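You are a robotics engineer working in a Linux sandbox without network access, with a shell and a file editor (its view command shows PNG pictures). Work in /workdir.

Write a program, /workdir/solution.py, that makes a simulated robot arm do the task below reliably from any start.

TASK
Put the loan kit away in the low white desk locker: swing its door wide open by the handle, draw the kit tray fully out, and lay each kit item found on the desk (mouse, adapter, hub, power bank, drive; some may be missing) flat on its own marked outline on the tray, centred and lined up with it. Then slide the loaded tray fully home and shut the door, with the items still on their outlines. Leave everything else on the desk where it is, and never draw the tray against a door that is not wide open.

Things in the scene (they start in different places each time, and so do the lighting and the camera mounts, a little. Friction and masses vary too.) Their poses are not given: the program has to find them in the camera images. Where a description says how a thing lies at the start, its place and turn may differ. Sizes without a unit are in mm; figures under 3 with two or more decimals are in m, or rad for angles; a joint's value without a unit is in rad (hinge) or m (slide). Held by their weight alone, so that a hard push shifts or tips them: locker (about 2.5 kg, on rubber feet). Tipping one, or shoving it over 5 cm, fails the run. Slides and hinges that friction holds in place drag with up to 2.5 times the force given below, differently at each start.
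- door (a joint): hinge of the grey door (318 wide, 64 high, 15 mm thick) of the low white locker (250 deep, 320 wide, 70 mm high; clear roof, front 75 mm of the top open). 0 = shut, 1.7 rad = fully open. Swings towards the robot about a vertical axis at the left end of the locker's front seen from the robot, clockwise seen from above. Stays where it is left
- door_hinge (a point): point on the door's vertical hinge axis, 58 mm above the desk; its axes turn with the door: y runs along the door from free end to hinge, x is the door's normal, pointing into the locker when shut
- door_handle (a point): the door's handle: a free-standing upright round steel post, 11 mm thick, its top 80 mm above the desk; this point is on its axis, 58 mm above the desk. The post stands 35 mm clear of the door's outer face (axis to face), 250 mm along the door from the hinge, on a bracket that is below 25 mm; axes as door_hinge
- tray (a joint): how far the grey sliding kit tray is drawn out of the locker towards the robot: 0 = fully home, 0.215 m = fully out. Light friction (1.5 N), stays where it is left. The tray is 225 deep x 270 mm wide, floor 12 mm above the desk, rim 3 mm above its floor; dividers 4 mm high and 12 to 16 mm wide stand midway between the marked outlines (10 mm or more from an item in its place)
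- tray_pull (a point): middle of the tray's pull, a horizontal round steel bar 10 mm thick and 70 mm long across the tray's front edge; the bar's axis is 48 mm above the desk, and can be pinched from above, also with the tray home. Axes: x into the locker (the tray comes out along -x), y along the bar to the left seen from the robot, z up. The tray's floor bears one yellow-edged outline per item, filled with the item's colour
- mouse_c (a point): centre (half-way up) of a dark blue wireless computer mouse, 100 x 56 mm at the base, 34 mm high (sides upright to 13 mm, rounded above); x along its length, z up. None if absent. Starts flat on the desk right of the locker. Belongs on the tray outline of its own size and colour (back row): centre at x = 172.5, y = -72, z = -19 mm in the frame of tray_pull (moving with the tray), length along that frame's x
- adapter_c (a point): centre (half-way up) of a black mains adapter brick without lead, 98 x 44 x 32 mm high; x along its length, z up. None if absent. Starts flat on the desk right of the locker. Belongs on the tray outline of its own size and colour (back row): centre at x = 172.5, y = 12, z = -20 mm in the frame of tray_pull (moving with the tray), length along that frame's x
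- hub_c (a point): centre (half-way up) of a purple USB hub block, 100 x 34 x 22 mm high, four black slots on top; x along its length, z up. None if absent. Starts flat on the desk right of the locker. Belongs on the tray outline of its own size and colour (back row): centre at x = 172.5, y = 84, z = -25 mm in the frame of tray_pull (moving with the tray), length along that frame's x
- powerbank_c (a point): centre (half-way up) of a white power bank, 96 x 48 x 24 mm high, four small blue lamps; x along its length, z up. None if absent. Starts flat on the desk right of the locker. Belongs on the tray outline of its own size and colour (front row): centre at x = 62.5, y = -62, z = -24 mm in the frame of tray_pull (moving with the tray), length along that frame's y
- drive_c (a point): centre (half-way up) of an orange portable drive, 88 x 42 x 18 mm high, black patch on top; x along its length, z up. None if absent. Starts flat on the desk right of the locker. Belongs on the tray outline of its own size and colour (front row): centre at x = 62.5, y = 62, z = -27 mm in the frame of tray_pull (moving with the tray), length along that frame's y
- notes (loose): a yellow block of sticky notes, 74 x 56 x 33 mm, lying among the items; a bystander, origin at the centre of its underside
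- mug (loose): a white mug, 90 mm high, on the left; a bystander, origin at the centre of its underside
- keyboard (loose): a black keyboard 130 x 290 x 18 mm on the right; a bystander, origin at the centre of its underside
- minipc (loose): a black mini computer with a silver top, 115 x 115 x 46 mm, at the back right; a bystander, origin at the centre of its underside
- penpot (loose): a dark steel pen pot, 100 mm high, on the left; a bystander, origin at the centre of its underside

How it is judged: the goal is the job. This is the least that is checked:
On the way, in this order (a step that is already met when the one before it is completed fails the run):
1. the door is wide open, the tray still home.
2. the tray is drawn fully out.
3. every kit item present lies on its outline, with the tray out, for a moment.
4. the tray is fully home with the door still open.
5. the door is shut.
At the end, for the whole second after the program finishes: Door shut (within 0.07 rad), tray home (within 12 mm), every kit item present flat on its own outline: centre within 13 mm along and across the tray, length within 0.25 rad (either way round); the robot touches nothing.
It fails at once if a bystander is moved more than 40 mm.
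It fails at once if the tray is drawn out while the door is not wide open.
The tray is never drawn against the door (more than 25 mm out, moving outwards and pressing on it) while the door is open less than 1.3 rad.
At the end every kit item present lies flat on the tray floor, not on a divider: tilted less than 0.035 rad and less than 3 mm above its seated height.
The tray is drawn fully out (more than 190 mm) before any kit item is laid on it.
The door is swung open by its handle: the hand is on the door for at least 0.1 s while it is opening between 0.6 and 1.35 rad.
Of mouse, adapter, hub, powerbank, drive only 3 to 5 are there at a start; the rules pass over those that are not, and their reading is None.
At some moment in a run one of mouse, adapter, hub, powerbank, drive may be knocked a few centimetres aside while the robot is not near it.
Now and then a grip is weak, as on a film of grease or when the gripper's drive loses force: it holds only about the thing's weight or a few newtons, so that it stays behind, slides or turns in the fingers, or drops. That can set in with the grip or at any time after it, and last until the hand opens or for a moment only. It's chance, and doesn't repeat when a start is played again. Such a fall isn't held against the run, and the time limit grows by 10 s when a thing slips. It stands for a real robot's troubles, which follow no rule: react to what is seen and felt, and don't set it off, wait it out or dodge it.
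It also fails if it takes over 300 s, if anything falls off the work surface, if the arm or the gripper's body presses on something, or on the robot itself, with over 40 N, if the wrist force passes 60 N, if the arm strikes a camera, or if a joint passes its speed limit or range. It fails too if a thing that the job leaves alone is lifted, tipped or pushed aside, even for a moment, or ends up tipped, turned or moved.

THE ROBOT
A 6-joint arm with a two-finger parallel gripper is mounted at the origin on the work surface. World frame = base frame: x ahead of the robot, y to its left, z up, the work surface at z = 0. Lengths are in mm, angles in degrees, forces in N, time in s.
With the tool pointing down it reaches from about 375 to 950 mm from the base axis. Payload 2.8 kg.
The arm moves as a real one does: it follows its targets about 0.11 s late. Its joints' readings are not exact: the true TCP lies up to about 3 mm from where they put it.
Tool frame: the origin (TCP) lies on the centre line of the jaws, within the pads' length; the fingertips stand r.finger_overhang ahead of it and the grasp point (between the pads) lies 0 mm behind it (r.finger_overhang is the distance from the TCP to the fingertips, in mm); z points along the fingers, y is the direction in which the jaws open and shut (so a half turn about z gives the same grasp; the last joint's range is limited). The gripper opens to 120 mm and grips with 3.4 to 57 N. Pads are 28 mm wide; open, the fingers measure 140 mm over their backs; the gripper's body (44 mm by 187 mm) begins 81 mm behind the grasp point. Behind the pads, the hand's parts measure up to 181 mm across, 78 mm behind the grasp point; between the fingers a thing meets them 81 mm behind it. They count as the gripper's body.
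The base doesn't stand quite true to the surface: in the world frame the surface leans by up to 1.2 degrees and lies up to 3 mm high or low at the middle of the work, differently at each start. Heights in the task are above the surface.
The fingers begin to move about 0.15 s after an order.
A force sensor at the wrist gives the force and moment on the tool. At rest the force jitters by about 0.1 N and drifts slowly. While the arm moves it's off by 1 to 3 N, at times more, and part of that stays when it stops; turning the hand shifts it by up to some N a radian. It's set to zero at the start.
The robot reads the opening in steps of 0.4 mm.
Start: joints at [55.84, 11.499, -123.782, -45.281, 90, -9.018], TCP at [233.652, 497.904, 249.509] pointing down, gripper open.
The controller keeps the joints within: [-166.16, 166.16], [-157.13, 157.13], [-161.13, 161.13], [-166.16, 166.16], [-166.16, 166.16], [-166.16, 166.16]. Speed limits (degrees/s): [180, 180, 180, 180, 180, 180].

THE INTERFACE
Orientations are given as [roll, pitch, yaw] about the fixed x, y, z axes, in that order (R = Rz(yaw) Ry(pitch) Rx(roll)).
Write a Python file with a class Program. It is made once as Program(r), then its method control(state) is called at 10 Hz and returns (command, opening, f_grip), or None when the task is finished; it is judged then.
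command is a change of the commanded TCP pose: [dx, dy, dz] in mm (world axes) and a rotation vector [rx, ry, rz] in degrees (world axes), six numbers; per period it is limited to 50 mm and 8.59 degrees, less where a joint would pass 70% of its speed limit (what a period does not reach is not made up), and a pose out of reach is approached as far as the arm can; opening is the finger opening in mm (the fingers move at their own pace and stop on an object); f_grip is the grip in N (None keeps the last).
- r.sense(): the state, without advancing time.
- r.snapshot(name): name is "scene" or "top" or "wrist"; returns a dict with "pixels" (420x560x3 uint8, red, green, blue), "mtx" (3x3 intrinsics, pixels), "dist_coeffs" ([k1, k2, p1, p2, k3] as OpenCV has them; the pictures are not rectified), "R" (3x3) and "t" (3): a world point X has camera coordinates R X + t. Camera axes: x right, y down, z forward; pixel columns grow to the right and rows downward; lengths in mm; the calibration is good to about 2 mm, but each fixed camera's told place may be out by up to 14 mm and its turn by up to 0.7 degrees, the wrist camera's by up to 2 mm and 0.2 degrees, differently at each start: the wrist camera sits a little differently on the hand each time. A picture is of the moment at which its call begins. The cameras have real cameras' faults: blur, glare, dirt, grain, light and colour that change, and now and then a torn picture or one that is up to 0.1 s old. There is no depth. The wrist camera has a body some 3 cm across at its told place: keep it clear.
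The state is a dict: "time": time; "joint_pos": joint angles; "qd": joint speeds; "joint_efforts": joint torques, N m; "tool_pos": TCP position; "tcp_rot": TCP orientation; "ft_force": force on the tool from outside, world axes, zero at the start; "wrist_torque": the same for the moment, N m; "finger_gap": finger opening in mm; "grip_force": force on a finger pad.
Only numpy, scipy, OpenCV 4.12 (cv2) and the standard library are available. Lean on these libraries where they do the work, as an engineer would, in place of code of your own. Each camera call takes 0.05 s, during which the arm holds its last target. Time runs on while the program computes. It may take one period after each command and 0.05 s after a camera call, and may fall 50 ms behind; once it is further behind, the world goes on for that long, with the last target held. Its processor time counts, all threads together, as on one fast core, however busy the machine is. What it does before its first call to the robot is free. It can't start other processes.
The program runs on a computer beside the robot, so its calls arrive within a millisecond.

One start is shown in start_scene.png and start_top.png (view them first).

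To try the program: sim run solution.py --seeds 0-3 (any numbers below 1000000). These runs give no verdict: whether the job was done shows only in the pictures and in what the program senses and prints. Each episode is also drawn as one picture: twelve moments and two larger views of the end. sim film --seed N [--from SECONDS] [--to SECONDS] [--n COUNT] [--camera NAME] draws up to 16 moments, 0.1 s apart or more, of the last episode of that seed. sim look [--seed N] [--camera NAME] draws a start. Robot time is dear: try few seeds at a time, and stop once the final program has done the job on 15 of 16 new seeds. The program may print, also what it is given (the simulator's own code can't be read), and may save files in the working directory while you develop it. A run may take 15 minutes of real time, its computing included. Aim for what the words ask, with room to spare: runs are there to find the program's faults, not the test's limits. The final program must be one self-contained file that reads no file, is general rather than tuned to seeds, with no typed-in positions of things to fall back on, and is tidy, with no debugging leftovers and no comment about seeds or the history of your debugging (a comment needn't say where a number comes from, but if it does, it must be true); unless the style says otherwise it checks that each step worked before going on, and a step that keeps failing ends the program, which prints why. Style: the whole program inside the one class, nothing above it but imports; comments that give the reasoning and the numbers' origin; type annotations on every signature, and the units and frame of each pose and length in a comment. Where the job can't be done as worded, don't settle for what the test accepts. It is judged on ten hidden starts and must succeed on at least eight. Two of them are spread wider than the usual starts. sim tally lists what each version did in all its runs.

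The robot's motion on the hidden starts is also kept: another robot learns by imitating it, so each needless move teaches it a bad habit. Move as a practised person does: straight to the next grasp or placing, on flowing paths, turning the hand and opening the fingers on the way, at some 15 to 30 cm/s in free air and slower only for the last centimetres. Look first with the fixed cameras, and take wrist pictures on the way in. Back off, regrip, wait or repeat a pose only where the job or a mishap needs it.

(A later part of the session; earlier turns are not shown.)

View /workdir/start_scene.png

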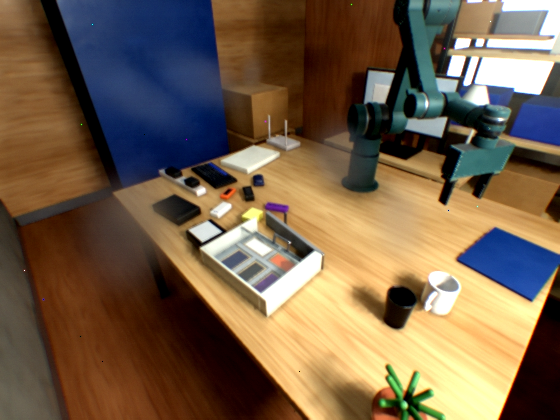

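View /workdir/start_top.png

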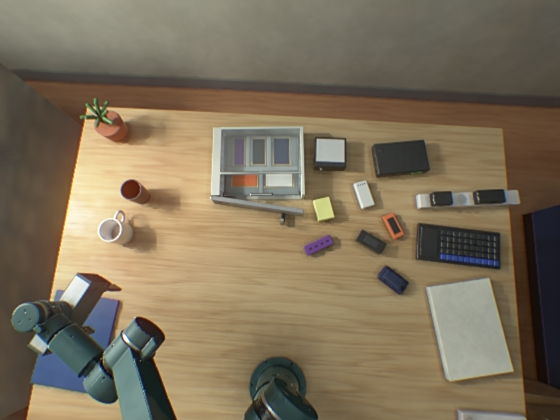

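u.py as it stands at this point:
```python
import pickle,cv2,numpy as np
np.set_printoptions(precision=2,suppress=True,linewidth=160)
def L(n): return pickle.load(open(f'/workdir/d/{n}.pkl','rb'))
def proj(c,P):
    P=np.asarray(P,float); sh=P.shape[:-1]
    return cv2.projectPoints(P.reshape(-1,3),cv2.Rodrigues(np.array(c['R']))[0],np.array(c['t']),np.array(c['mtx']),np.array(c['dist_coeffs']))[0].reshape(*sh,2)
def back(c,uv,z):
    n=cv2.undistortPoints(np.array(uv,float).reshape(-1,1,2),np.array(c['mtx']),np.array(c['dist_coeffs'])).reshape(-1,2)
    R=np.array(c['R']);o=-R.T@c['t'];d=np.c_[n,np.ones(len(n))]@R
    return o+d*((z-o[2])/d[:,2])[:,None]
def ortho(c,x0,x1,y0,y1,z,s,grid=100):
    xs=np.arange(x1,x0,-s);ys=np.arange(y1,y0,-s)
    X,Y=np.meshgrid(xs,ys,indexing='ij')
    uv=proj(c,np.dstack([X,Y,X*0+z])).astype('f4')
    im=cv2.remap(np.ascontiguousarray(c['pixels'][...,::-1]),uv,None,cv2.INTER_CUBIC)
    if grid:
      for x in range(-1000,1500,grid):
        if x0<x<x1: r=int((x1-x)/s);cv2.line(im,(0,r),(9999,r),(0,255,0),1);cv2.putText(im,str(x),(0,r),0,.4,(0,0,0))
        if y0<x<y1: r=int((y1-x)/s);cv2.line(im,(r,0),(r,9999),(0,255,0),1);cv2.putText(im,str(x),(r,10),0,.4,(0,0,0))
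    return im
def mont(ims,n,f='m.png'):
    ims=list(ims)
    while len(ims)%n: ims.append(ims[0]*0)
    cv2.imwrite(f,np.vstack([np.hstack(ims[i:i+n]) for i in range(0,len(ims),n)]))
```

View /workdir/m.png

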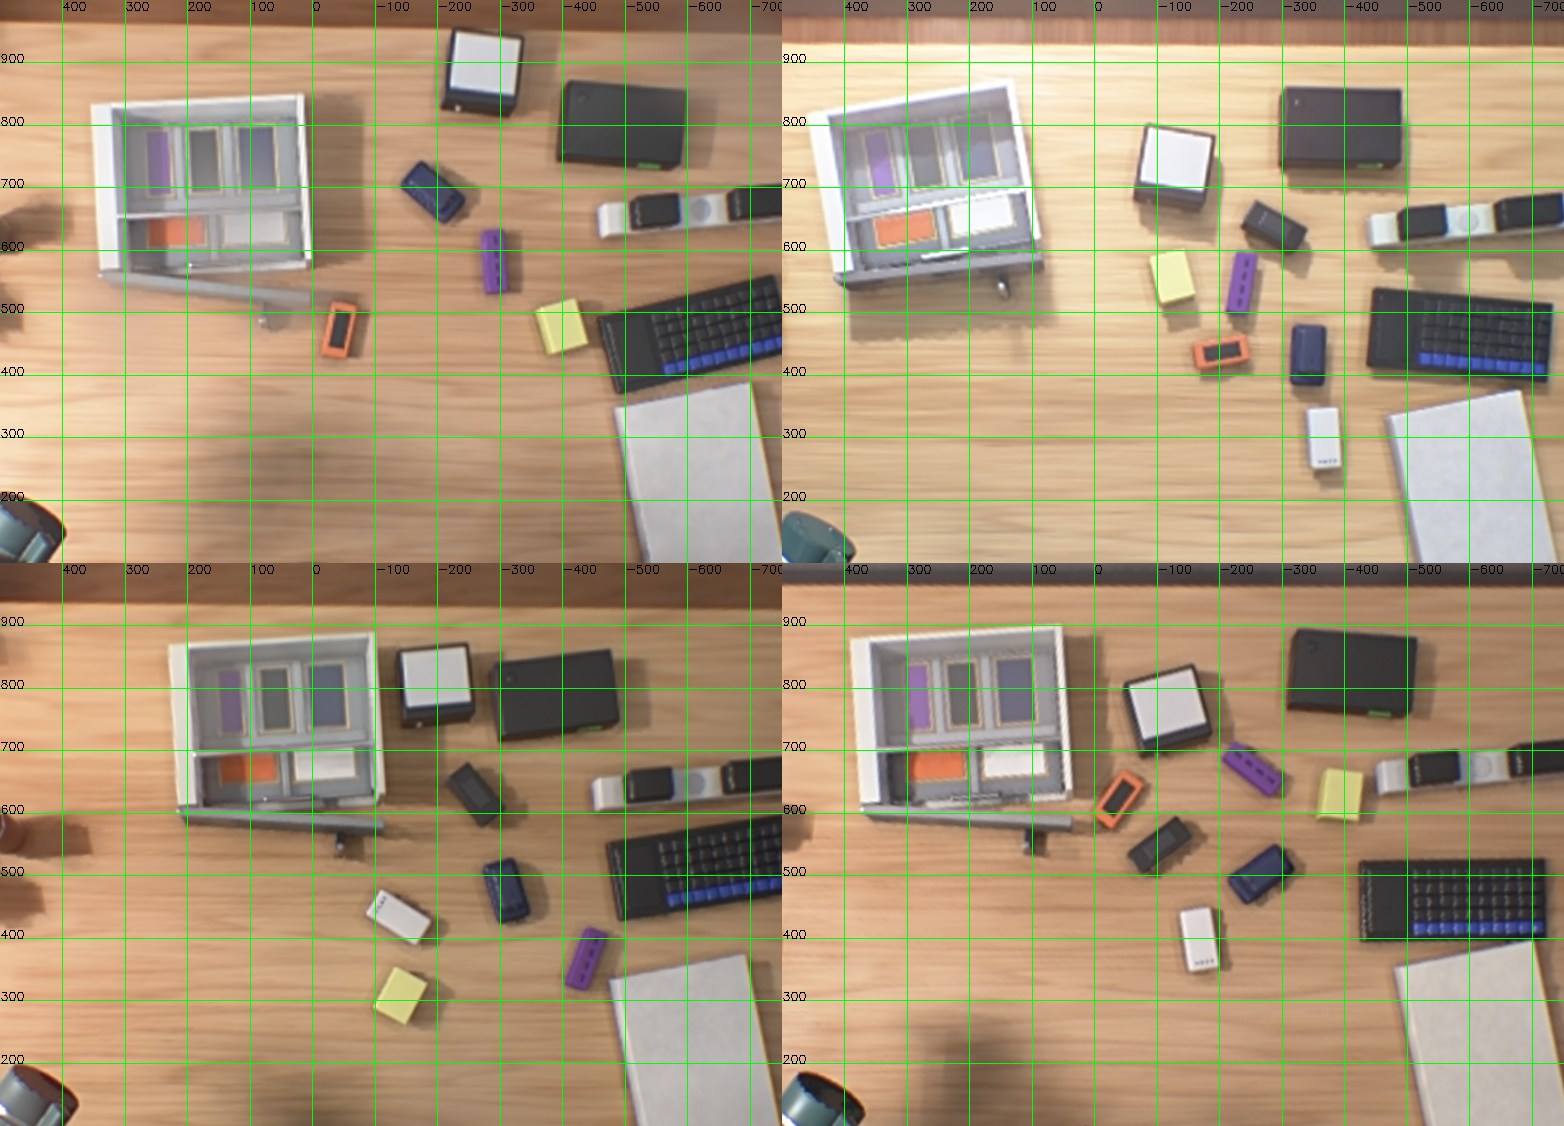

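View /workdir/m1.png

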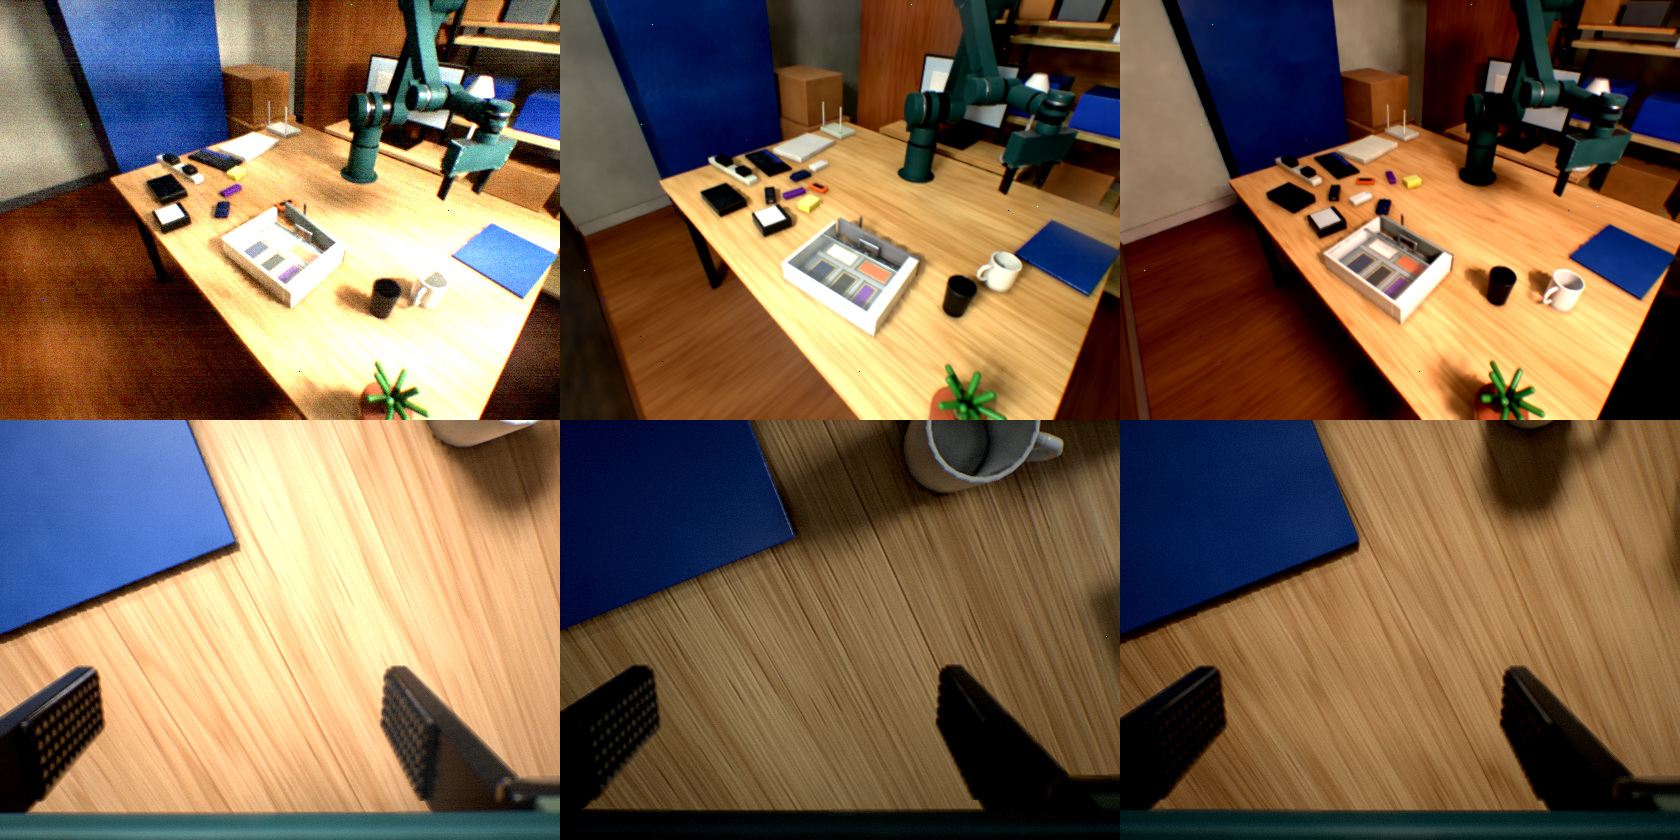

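```bash
cd /workdir; cat > lk.py <<'E'
from u import *
import time
KIT={'mouse':(100,56,34,172.5,-72,0,(70,80,120)),'adapter':(98,44,32,172.5,12,0,(75,75,80)),'hub':(100,34,22,172.5,84,0,(135,90,175)),'powerbank':(96,48,24,62.5,-62,90,(220,220,220)),'drive':(88,42,18,62.5,62,90,(230,110,55))}
def locker(c):
    s=4;im=ortho(c,350,1050,-350,650,12,s,0)[...,::-1].astype('f4')
    def f(im):
        l=np.log(im+20); m=l.mean(2,keepdims=True); return (l-m*0.6).astype('f4')
    im=f(im);best=(-1,)
    for yaw in range(-40,41,2):
        a=np.radians(yaw);R=np.array([[np.cos(a),-np.sin(a)],[np.sin(a),np.cos(a)]])
        T=np.full((61,65,3),150,'u1')
        for l,w,h,x,y,t,col in KIT.values():
            if t:l,w=w,l
            p=(np.array([[1,1],[1,-1],[-1,-1],[-1,1]])*[l/2,w/2]+[x-125,y])@R.T
            cv2.fillConvexPoly(T,np.int32((np.array([32,30])-p[:,::-1]/s)*16),col,cv2.LINE_AA,4)
        r=cv2.matchTemplate(im,f(T[4:-4,2:-2].astype('f4')),cv2.TM_CCOEFF_NORMED);_,v,_,p=cv2.minMaxLoc(r)
        if v>best[0]: best=(v,np.array([1050-(p[1]+26)*s,650-(p[0]+30)*s])-R@[125,0],yaw)
    return best
if __name__=='__main__':
  for i in range(24):
    d=L(f's{i}');t=time.time();print(i,locker(d['top']),locker(d['scene']),time.time()-t)
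E
python3 lk.py
```

```text
0 (0.780332624912262, array([569.08, 153.64]), 2) (0.5279314517974854, array([533.08, 141.64]), 2) 0.3868687152862549
1 (0.7980466485023499, array([587.73, 228.01]), 12) (0.7026974558830261, array([611.73, 216.01]), 12) 0.37540364265441895
2 (0.8058104515075684, array([565.3 , 173.28]), 4) (0.5541227459907532, array([545.3 , 185.28]), 4) 0.3713963031768799
3 (0.7977274656295776, array([522.22, 112.6 ]), 8) (0.5228605270385742, array([526.22, 120.6 ]), 8) 0.37322163581848145
4 (0.803778886795044, array([613.3 ,  37.28]), 4) (0.6078735589981079, array([597.3 ,  17.28]), 4) 0.3733673095703125
5 (0.7611469626426697, array([617.68,  88.93]), 6) (0.7050846815109253, array([618.22,  76.6 ]), 8) 0.37139081954956055
6 (0.8184471726417542, array([622.22,  96.6 ]), 8) (0.5654762387275696, array([634.22,  92.6 ]), 8) 0.36597275733947754
7 (0.8203275799751282, array([565.68, 232.93]), 6) (0.6115466356277466, array([537.3 , 241.28]), 4) 0.3786475658416748
8 (0.7926638126373291, array([586.9 ,  96.29]), 10) (0.48407498002052307, array([573.65, 384.8 ]), -26) 0.37827563285827637
9 (0.7661442756652832, array([545.68, 152.93]), 6) (0.6301031112670898, array([530.22, 156.6 ]), 8) 0.37943100929260254
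10 (0.8065623641014099, array([657.68,  92.93]), 6) (0.6336674094200134, array([657.68, 100.93]), 6) 0.3759756088256836
11 (0.7648290395736694, array([610.9 , 152.29]), 10) (0.6954747438430786, array([622.9 , 144.29]), 10) 0.37698793411254883
12 (0.7838232517242432, array([541.68, 220.93]), 6) (0.6722004413604736, array([545.3 , 221.28]), 4) 0.37396240234375
13 (0.8402052521705627, array([625.68,  36.93]), 6) (0.7008810043334961, array([602.22,  24.6 ]), 8) 0.3886580467224121
14 (0.7613970637321472, array([579.73, 128.01]), 12) (0.6690362691879272, array([586.9 , 132.29]), 10) 0.38808751106262207
15 (0.7773789167404175, array([605.3 , 141.28]), 4) (0.7120264768600464, array([605.68, 140.93]), 6) 0.36879825592041016
16 (0.7441872358322144, array([606.22, 160.6 ]), 8) (0.7044782042503357, array([629.68, 192.93]), 6) 0.3671703338623047
17 (0.8490687608718872, array([585.68, 192.93]), 6) (0.479241281747818, array([614.24, 389.65]), 40) 0.3681821823120117
18 (0.7591097950935364, array([594.9 , 116.29]), 10) (0.6372561454772949, array([594.22, 124.6 ]), 8) 0.3730597496032715
19 (0.8212000131607056, array([610.9 , 108.29]), 10) (0.46063101291656494, array([577.68, 100.93]), 6) 0.3725705146789551
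20 (0.8173391222953796, array([626.22,  56.6 ]), 8) (0.5712528824806213, array([613.68,  56.93]), 6) 0.3682715892791748
21 (0.8381640315055847, array([621.3 , 185.28]), 4) (0.613258421421051, array([597.3 , 169.28]), 4) 0.3622710704803467
22 (0.8630115389823914, array([610.22, 100.6 ]), 8) (0.576806902885437, array([602.22, 116.6 ]), 8) 0.35999035835266113
23 (0.8255728483200073, array([573.3 , 221.28]), 4) (0.5783066749572754, array([561.08, 241.64]), 2) 0.3614499568939209
```

```bash
cd /workdir; cat > probe2.py <<'E'
import pickle, numpy as np, sys
sys.path.insert(0,'/workdir')
from lk import locker
from scipy.spatial.transform import Rotation as Ro
class Program:
    def __init__(s, r):
        s.r=r; s.g=s.run(); s.log=[]; s.pics=[]
    def control(s, st):
        s.st=st
        return next(s.g,None)
    def go(s,p,yaw,n,snap=0,op=40):
        p0=s.p.copy();R0=s.R;w=(Ro.from_euler('xyz',[180,0,yaw],degrees=True)*R0.inv()).as_rotvec()
        for i in range(1,n+5):
            u=min(1,i/n);u=u*u*(3-2*u)
            q=p0+(np.array(p)-p0)*u;R=Ro.from_rotvec(w*u)*R0
            c=np.r_[q-s.p,(R*s.R.inv()).as_rotvec(degrees=True)];s.p=q;s.R=R
            s.log.append((s.st,q))
            if (snap and i%snap==0) or i==n+4: c_=s.r.snapshot('wrist');c_['st']=s.st;s.pics.append(c_)
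            yield c,op,10
    def run(s):
        top=s.r.snapshot('top');v,p,yaw=locker(top)
        s.p=np.array(s.st['tool_pos']);s.R=Ro.from_euler('xyz',s.st['tcp_rot'],degrees=True)
        yield from s.go([p[0]-20,p[1]-60,220],90,25,4)
        yield from s.go([p[0]-70,p[1]-90,130],90,10)
        yield from s.go([p[0]+10,p[1]+110,110],90,10)
        yield from s.go([p[0]+10,p[1],130],0,16)
        yield from s.go([p[0]-130,p[1],130],0,12)
        yield from s.go([500,-220,250],0,20)
        yield from s.go([480,-220,110],0,10)
        yield from s.go([300,0,110],0,20)
        k=int(abs(top['t'][0]*1000))%100000
        pickle.dump(dict(top=top,pics=s.pics,log=s.log,top2=s.r.snapshot('top')),open(f'/workdir/d/w_{k}.pkl','wb'));print('K',k)
E
sim run probe2.py --seeds 0-1 >l; sim run probe2.py --seeds 11 >>l; cat l;  grep -E '^seed|K ' l | paste - - | awk '{gsub(":","",$2); print "mv d/w_"$7".pkl d/w"$2".pkl"}' | sh
python3 -c "
from u import *
d=L('w1');mont([p['pixels'][...,::-1] for p in d['pics'][2:14]],3)
for st,q in d['log'][:32]+d['log'][-24:]: print(round(st['time'],2),q,st['tool_pos']-q,st['tcp_rot'],st['ft_force'],st['finger_gap'],st['joint_pos'])
mont([L(w)['pics'][i]['pixels'][...,::-1] for w in ('w0','w11') for i in (7,8,9,10,12,13)],3,'m1.png')"
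```

View /workdir/m.png

View /workdir/m1.png

```text
seed 0: ran (17.8 s, 0.15 s of it while the program computed)
  peaks (forces smoothed over 0.04 s; joint_speed as a share of its limit): {'wrist_N': 2.4, 'joint_speed': 0.41}
  printed:
    K 12446
seed 1: ran (17.8 s, 0.15 s of it while the program computed)
  peaks (forces smoothed over 0.04 s; joint_speed as a share of its limit): {'wrist_N': 2.25, 'joint_speed': 0.42}
  printed:
    K 40565
seed 0 drawn, picture: /workdir/pics/film_28_0.png
seed 1 drawn, picture: /workdir/pics/film_28_1.png
2 run
seed 11: ran (17.81 s, 0.16 s of it while the program computed)
  peaks (forces smoothed over 0.04 s; joint_speed as a share of its limit): {'wrist_N': 2.59, 'joint_speed': 0.42}
  printed:
    K 16757
seed 11 drawn, picture: /workdir/pics/film_29_11.png
1 run
mv: cannot stat 'd/w_s.pkl': No such file or directory
mv: cannot stat 'd/w_s.pkl': No such file or directory
mv: cannot stat 'd/w_1.pkl': No such file or directory
mv: cannot stat 'd/w_s.pkl': No such file or directory
mv: cannot stat 'd/w_.pkl': No such file or directory
Traceback (most recent call last):
  File "<string>", line 3, in <module>
    d=L('w1');mont([p['pixels'][...,::-1] for p in d['pics'][2:14]],3)
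  File "/workdir/u.py", line 3, in L
    def L(n): return pickle.load(open(f'/workdir/d/{n}.pkl','rb'))
                                 ~~~~^^^^^^^^^^^^^^^^^^^^^^^^^^^^
FileNotFoundError: [Errno 2] No such file or directory: '/workdir/d/w1.pkl'
```

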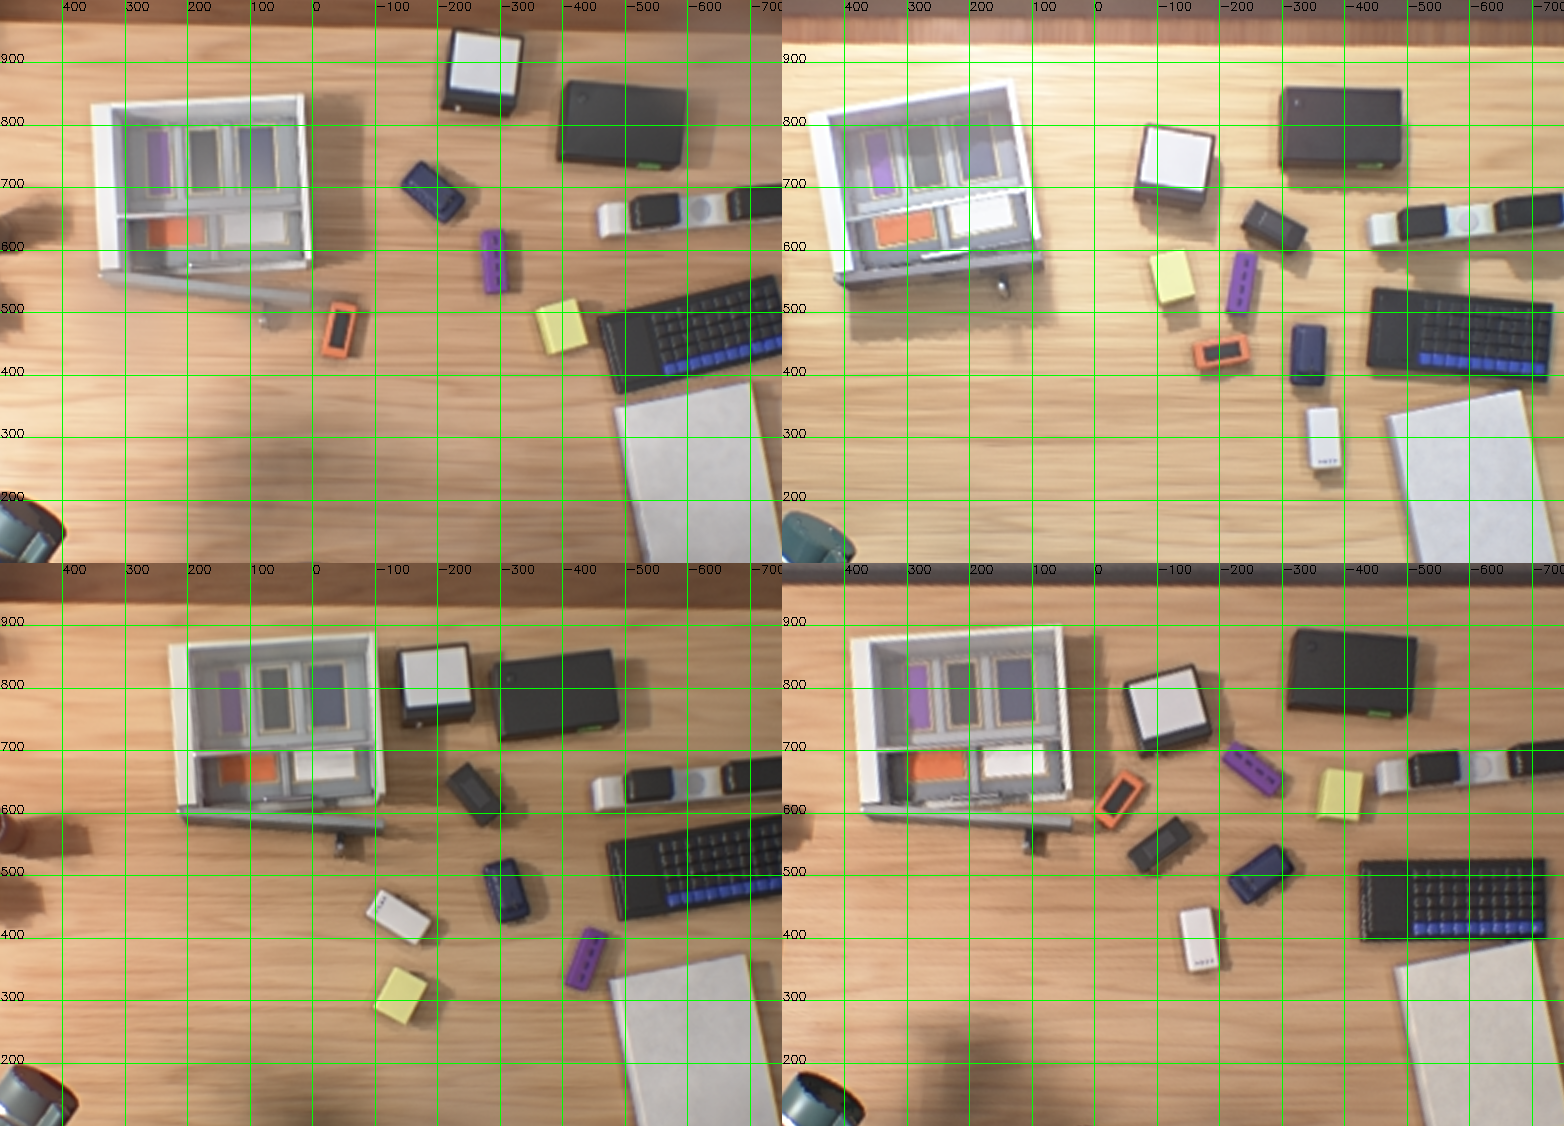

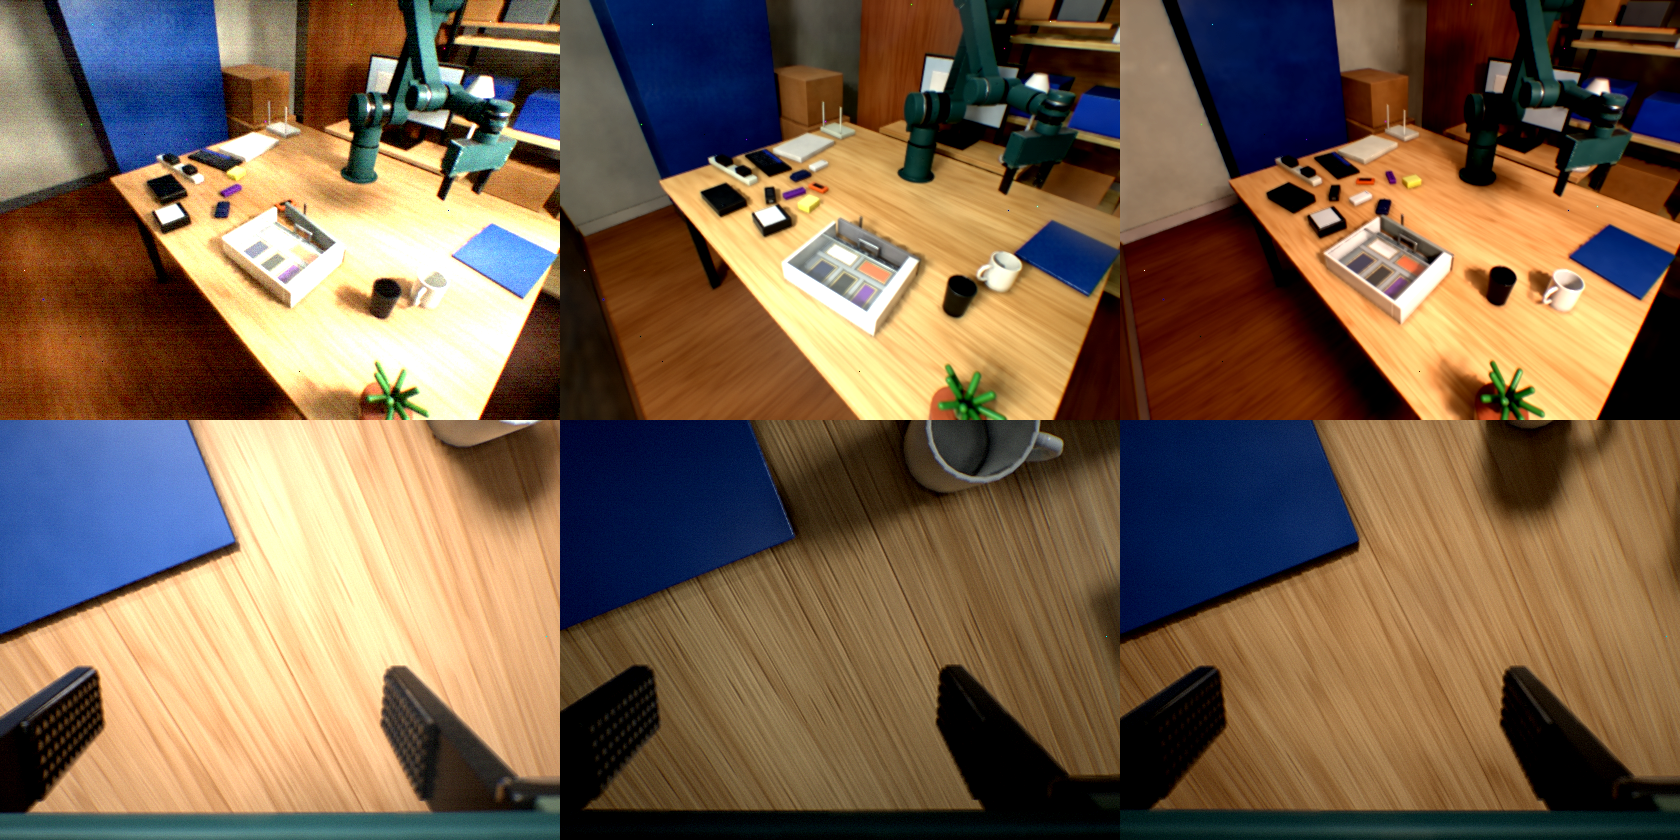

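```bash
cd /workdir; mv d/w_12446.pkl d/w0.pkl; mv d/w_40565.pkl d/w1.pkl; mv d/w_16757.pkl d/w11.pkl
python3 -c "
from u import *
d=L('w1');mont([p['pixels'][...,::-1] for p in d['pics'][2:14]],3)
for st,q in d['log'][:32]+d['log'][-24:]: print(round(st['time'],2),q,st['tool_pos']-q,st['tcp_rot'],st['ft_force'],round(st['finger_gap'],1),st['joint_pos'][:3])
mont([L(w)['pics'][i]['pixels'][...,::-1] for w in ('w0','w11') for i in (7,8,9,10,12,13)],3,'m1.png')"
```

View /workdir/m.png

View /workdir/m1.png

```text
0.0 [232.72 492.81 245.31] [-1.57  1.52  0.12] [-179.89    0.65   64.87] [0. 0. 0.] 120.0 [  55.85   11.51 -124.16]
0.3 [237.27 488.4  244.96] [-6.11  5.97  0.53] [-179.89    0.64   64.87] [-0.13  0.22  0.  ] 120.0 [  55.85   11.51 -124.16]
0.4 [244.53 481.37 244.41] [-12.14  12.66   2.17] [-179.89    0.52   65.18] [-0.55  0.39  0.88] 113.8 [  55.71   11.4  -124.16]
0.5 [254.24 471.95 243.68] [-15.51  19.87   5.14] [-179.95    0.15   65.53] [-0.51  2.24  1.2 ] 89.2 [  55.02   11.2  -124.21]
0.65 [266.15 460.4  242.78] [-18.5   23.39   5.6 ] [-179.95    0.05   66.07] [-1.    1.18 -1.12] 48.1 [  53.74   10.87 -124.82]
0.75 [280.   446.97 241.73] [-23.06  28.2    6.04] [-179.98    0.     66.72] [-0.05  1.33 -2.1 ] 41.1 [  52.4    10.55 -125.41]
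0.85 [295.54 431.91 240.56] [-26.73  31.78   6.31] [-179.99   -0.01   67.57] [-1.19 -0.12 -0.52] 40.0 [  50.63   10.16 -126.12]
0.95 [312.49 415.47 239.28] [-29.79  34.87   6.63] [180.    -0.04  68.59] [-0.    0.76  0.11] 40.0 [  48.54    9.77 -126.86]
1.1 [330.61 397.91 237.91] [-30.69  35.5    6.7 ] [-179.97   -0.09   69.91] [-3.41  1.73  0.  ] 40.0 [  45.87    9.38 -127.68]
1.2 [349.63 379.47 236.47] [-34.28  39.39   7.17] [179.96  -0.11  71.07] [-0.49  0.74 -0.68] 40.0 [  43.55    9.17 -128.21]
1.3 [369.29 360.4  234.99] [-35.99  41.01   7.26] [179.94  -0.12  72.36] [-0.98  0.59  2.58] 40.0 [  40.78    9.05 -128.7 ]
1.4 [389.35 340.96 233.47] [-36.98  41.93   7.52] [179.91  -0.14  73.74] [ 1.3   1.33 -0.86] 40.0 [  37.84    9.05 -129.02]
1.55 [409.53 321.39 231.95] [-35.16  40.35   9.38] [179.84  -0.4   75.42] [-2.35  3.1   0.26] 40.0 [  34.42    9.02 -129.18]
1.65 [429.59 301.94 230.43] [-37.44  42.44  11.14] [179.62  -0.51  76.78] [-1.56  3.45  0.25] 40.0 [  31.74    9.14 -129.14]
1.75 [449.25 282.88 228.95] [-39.82  40.5    8.5 ] [179.85  -0.23  78.2 ] [-0.93  0.83 -1.17] 40.0 [  28.75    9.67 -129.13]
1.85 [468.28 264.44 227.51] [-39.47  39.43   7.89] [179.92  -0.23  79.66] [1.11 1.2  4.01] 40.0 [  25.82   10.38 -128.63]
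2.0 [486.39 246.87 226.14] [-35.8   36.02   7.66] [179.98  -0.36  81.35] [-1.95  2.85 -0.55] 40.0 [  22.66   11.33 -127.76]
2.1 [503.34 230.44 224.86] [-35.82  36.21   7.86] [179.91  -0.34  82.61] [-0.2   1.22 -0.47] 40.0 [  20.37   12.18 -126.89]
2.2 [518.88 215.38 223.69] [-33.05  33.99   8.02] [179.82  -0.36  83.88] [ 1.83  1.85 -1.9 ] 40.0 [  17.98   13.2  -125.8 ]
2.3 [532.73 201.95 222.64] [-29.49  31.23   8.24] [179.69  -0.45  85.12] [2.09 0.95 0.57] 40.0 [  15.79   14.25 -124.61]
2.45 [544.64 190.4  221.74] [-23.38  26.29   8.38] [179.53  -0.59  86.46] [-1.39  0.82  0.47] 40.0 [  13.61   15.42 -123.25]
2.55 [554.35 180.98 221.01] [-20.56  23.91   8.72] [179.41  -0.57  87.36] [ 0.2   1.05 -0.83] 40.0 [  12.16   16.26 -122.19]
2.65 [561.61 173.94 220.46] [-16.1   19.36   8.24] [179.41  -0.53  88.18] [1.13 0.61 1.29] 40.0 [  10.79   17.14 -121.1 ]
2.75 [566.16 169.54 220.12] [-11.02  14.4    7.74] [179.43  -0.55  88.88] [ 0.26 -0.28  1.85] 40.0 [   9.68   17.89 -120.14]
2.9 [567.73 168.01 220.  ] [-4.05  8.67  6.05] [179.66  -0.63  89.54] [-0.55  1.27  0.25] 40.0 [   8.79   18.72 -119.1 ]
3.0 [567.73 168.01 220.  ] [-0.05  5.18  5.08] [179.75  -0.6   89.81] [-0.14 -0.18  0.01] 40.0 [   8.39   19.13 -118.61]
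3.1 [567.73 168.01 220.  ] [1.91 3.65 4.53] [179.81  -0.61  89.95] [0.39 0.16 0.12] 40.0 [   8.21   19.34 -118.35]
3.2 [567.73 168.01 220.  ] [2.15 3.7  4.23] [179.86  -0.65  90.01] [0.47 0.79 0.02] 40.0 [   8.2   19.4 -118.3]
3.35 [567.73 168.01 220.  ] [2.32 3.71 4.18] [179.87  -0.64  90.02] [0.1  0.45 0.23] 40.0 [   8.2    19.42 -118.26]
3.5 [566.33 167.17 217.48] [3.79 4.56 6.64] [179.88  -0.64  90.02] [0.2  0.79 0.18] 40.0 [   8.2    19.44 -118.24]
3.6 [562.53 164.89 210.64] [ 7.62  6.86 13.34] [179.89  -0.65  90.02] [ 0.26  0.91 -0.07] 40.0 [   8.19   19.46 -118.24]
3.7 [556.93 161.53 200.56] [13.58  9.26 22.24] [179.84  -0.65  90.01] [0.75 0.63 0.08] 40.0 [   8.1    19.6  -118.33]
14.0 [ 478.69 -218.41  110.  ] [4.18 1.79 4.1 ] [179.9   -0.66  -0.01] [-0.79  0.21  0.07] 40.0 [ -33.66   29.95 -132.66]
14.1 [ 474.96 -213.84  110.  ] [ 7.56 -2.56  3.99] [179.9   -0.66  -0.01] [-0.69  0.25  0.43] 40.0 [ -33.67   29.95 -132.73]
14.2 [ 469.06 -206.63  110.  ] [11.28 -8.34  2.97] [179.96  -0.58  -0.01] [ 0.06 -0.3   1.55] 40.0 [ -33.67   29.95 -133.09]
14.3 [ 461.28 -197.12  110.  ] [ 13.58 -14.22   1.05] [-179.92   -0.36   -0.16] [-1.05 -0.65 -0.24] 40.0 [ -33.66   29.83 -133.99]
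14.4 [ 451.88 -185.62  110.  ] [ 17.7  -18.68   2.1 ] [-179.98   -0.49   -0.2 ] [-0.65 -0.06  1.13] 40.0 [ -33.33   29.29 -135.33]
14.5 [ 441.12 -172.48  110.  ] [ 21.36 -21.76   3.05] [179.97  -0.58  -0.13] [-1.46  1.56 -1.53] 40.0 [ -32.81   28.63 -137.08]
14.6 [ 429.29 -158.02  110.  ] [ 24.14 -24.62   3.36] [179.96  -0.61  -0.1 ] [ 0.16  0.74 -0.66] 40.0 [ -32.23   27.96 -139.16]
14.7 [ 416.64 -142.56  110.  ] [ 26.3  -26.96   3.52] [179.95  -0.63  -0.09] [ 0.25 -0.35 -0.11] 40.0 [ -31.56   27.27 -141.5 ]
14.8 [ 403.45 -126.44  110.  ] [ 27.92 -28.68   3.68] [179.95  -0.65  -0.09] [ 0.43 -0.64  0.09] 40.0 [ -30.77   26.6  -144.05]
14.9 [ 390. -110.  110.] [ 29.01 -29.73   3.84] [179.94  -0.67  -0.09] [-0.26 -1.55  0.49] 40.0 [ -29.85   25.99 -146.72]
15.0 [376.54 -93.55 110.  ] [ 29.58 -30.12   3.99] [179.94  -0.7   -0.09] [ 0.18 -1.21  1.99] 40.0 [ -28.81   25.49 -149.46]
15.1 [363.36 -77.44 110.  ] [ 29.6  -29.83   4.13] [179.94  -0.73  -0.08] [-1.54 -1.29  0.75] 40.0 [ -27.66   25.15 -152.21]
15.2 [350.72 -61.98 110.  ] [ 29.08 -28.88   4.26] [179.95  -0.76  -0.08] [-1.63 -1.1  -1.87] 40.0 [ -26.39   25.02 -154.9 ]
15.3 [338.88 -47.52 110.  ] [ 28.36 -27.43   5.13] [179.9   -0.9   -0.08] [-1.53  1.47 -1.12] 40.0 [ -25.02   25.02 -157.5 ]
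15.4 [328.12 -34.38 110.  ] [ 28.21 -25.36   6.5 ] [179.88  -1.01  -0.09] [-0.7  -0.    1.24] 40.0 [ -23.51   25.01 -159.73]
15.5 [318.72 -22.88 110.  ] [ 30.98 -22.37   5.39] [-179.9    -0.54   -0.09] [-1.12  0.77 -1.22] 40.0 [ -21.73   24.98 -160.82]
15.6 [310.94 -13.37 110.  ] [ 39.39 -20.36   7.69] [179.99  -0.65  -0.06] [-1.24 -0.33  0.48] 40.0 [ -19.82   24.3  -160.98]
15.7 [305.04  -6.16 110.  ] [ 44.37 -16.57   8.61] [-179.97   -0.28   -0.05] [-1.26 -0.85 -0.78] 40.0 [ -18.06   23.41 -161.  ]
15.8 [301.31  -1.59 110.  ] [ 46.21 -11.61   8.9 ] [-179.95    0.21   -0.03] [-0.67  0.25 -0.99] 40.0 [ -16.53   22.61 -161.03]
15.9 [300.   0. 110.] [46.04 -5.93  9.26] [-179.95    0.54    0.  ] [-0.93  0.05 -0.87] 40.0 [ -15.35   22.   -161.05]
16.0 [300.   0. 110.] [45.14 -1.34  9.51] [-179.95    0.74    0.02] [-0.62 -0.51  0.56] 40.0 [ -14.6    21.61 -161.05]
16.1 [300.   0. 110.] [44.61  0.5   9.47] [-179.96    0.86    0.01] [-1.29 -0.3   0.2 ] 40.0 [ -14.29   21.47 -161.05]
16.2 [300.   0. 110.] [44.33  0.75  9.27] [-179.96    0.93   -0.01] [-1.27 -0.07  0.29] 40.0 [ -14.25   21.45 -161.05]
16.3 [300.   0. 110.] [44.22  0.75  9.18] [-179.96    0.96   -0.03] [-0.97  0.03  0.31] 40.0 [ -14.25   21.45 -161.05]
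```

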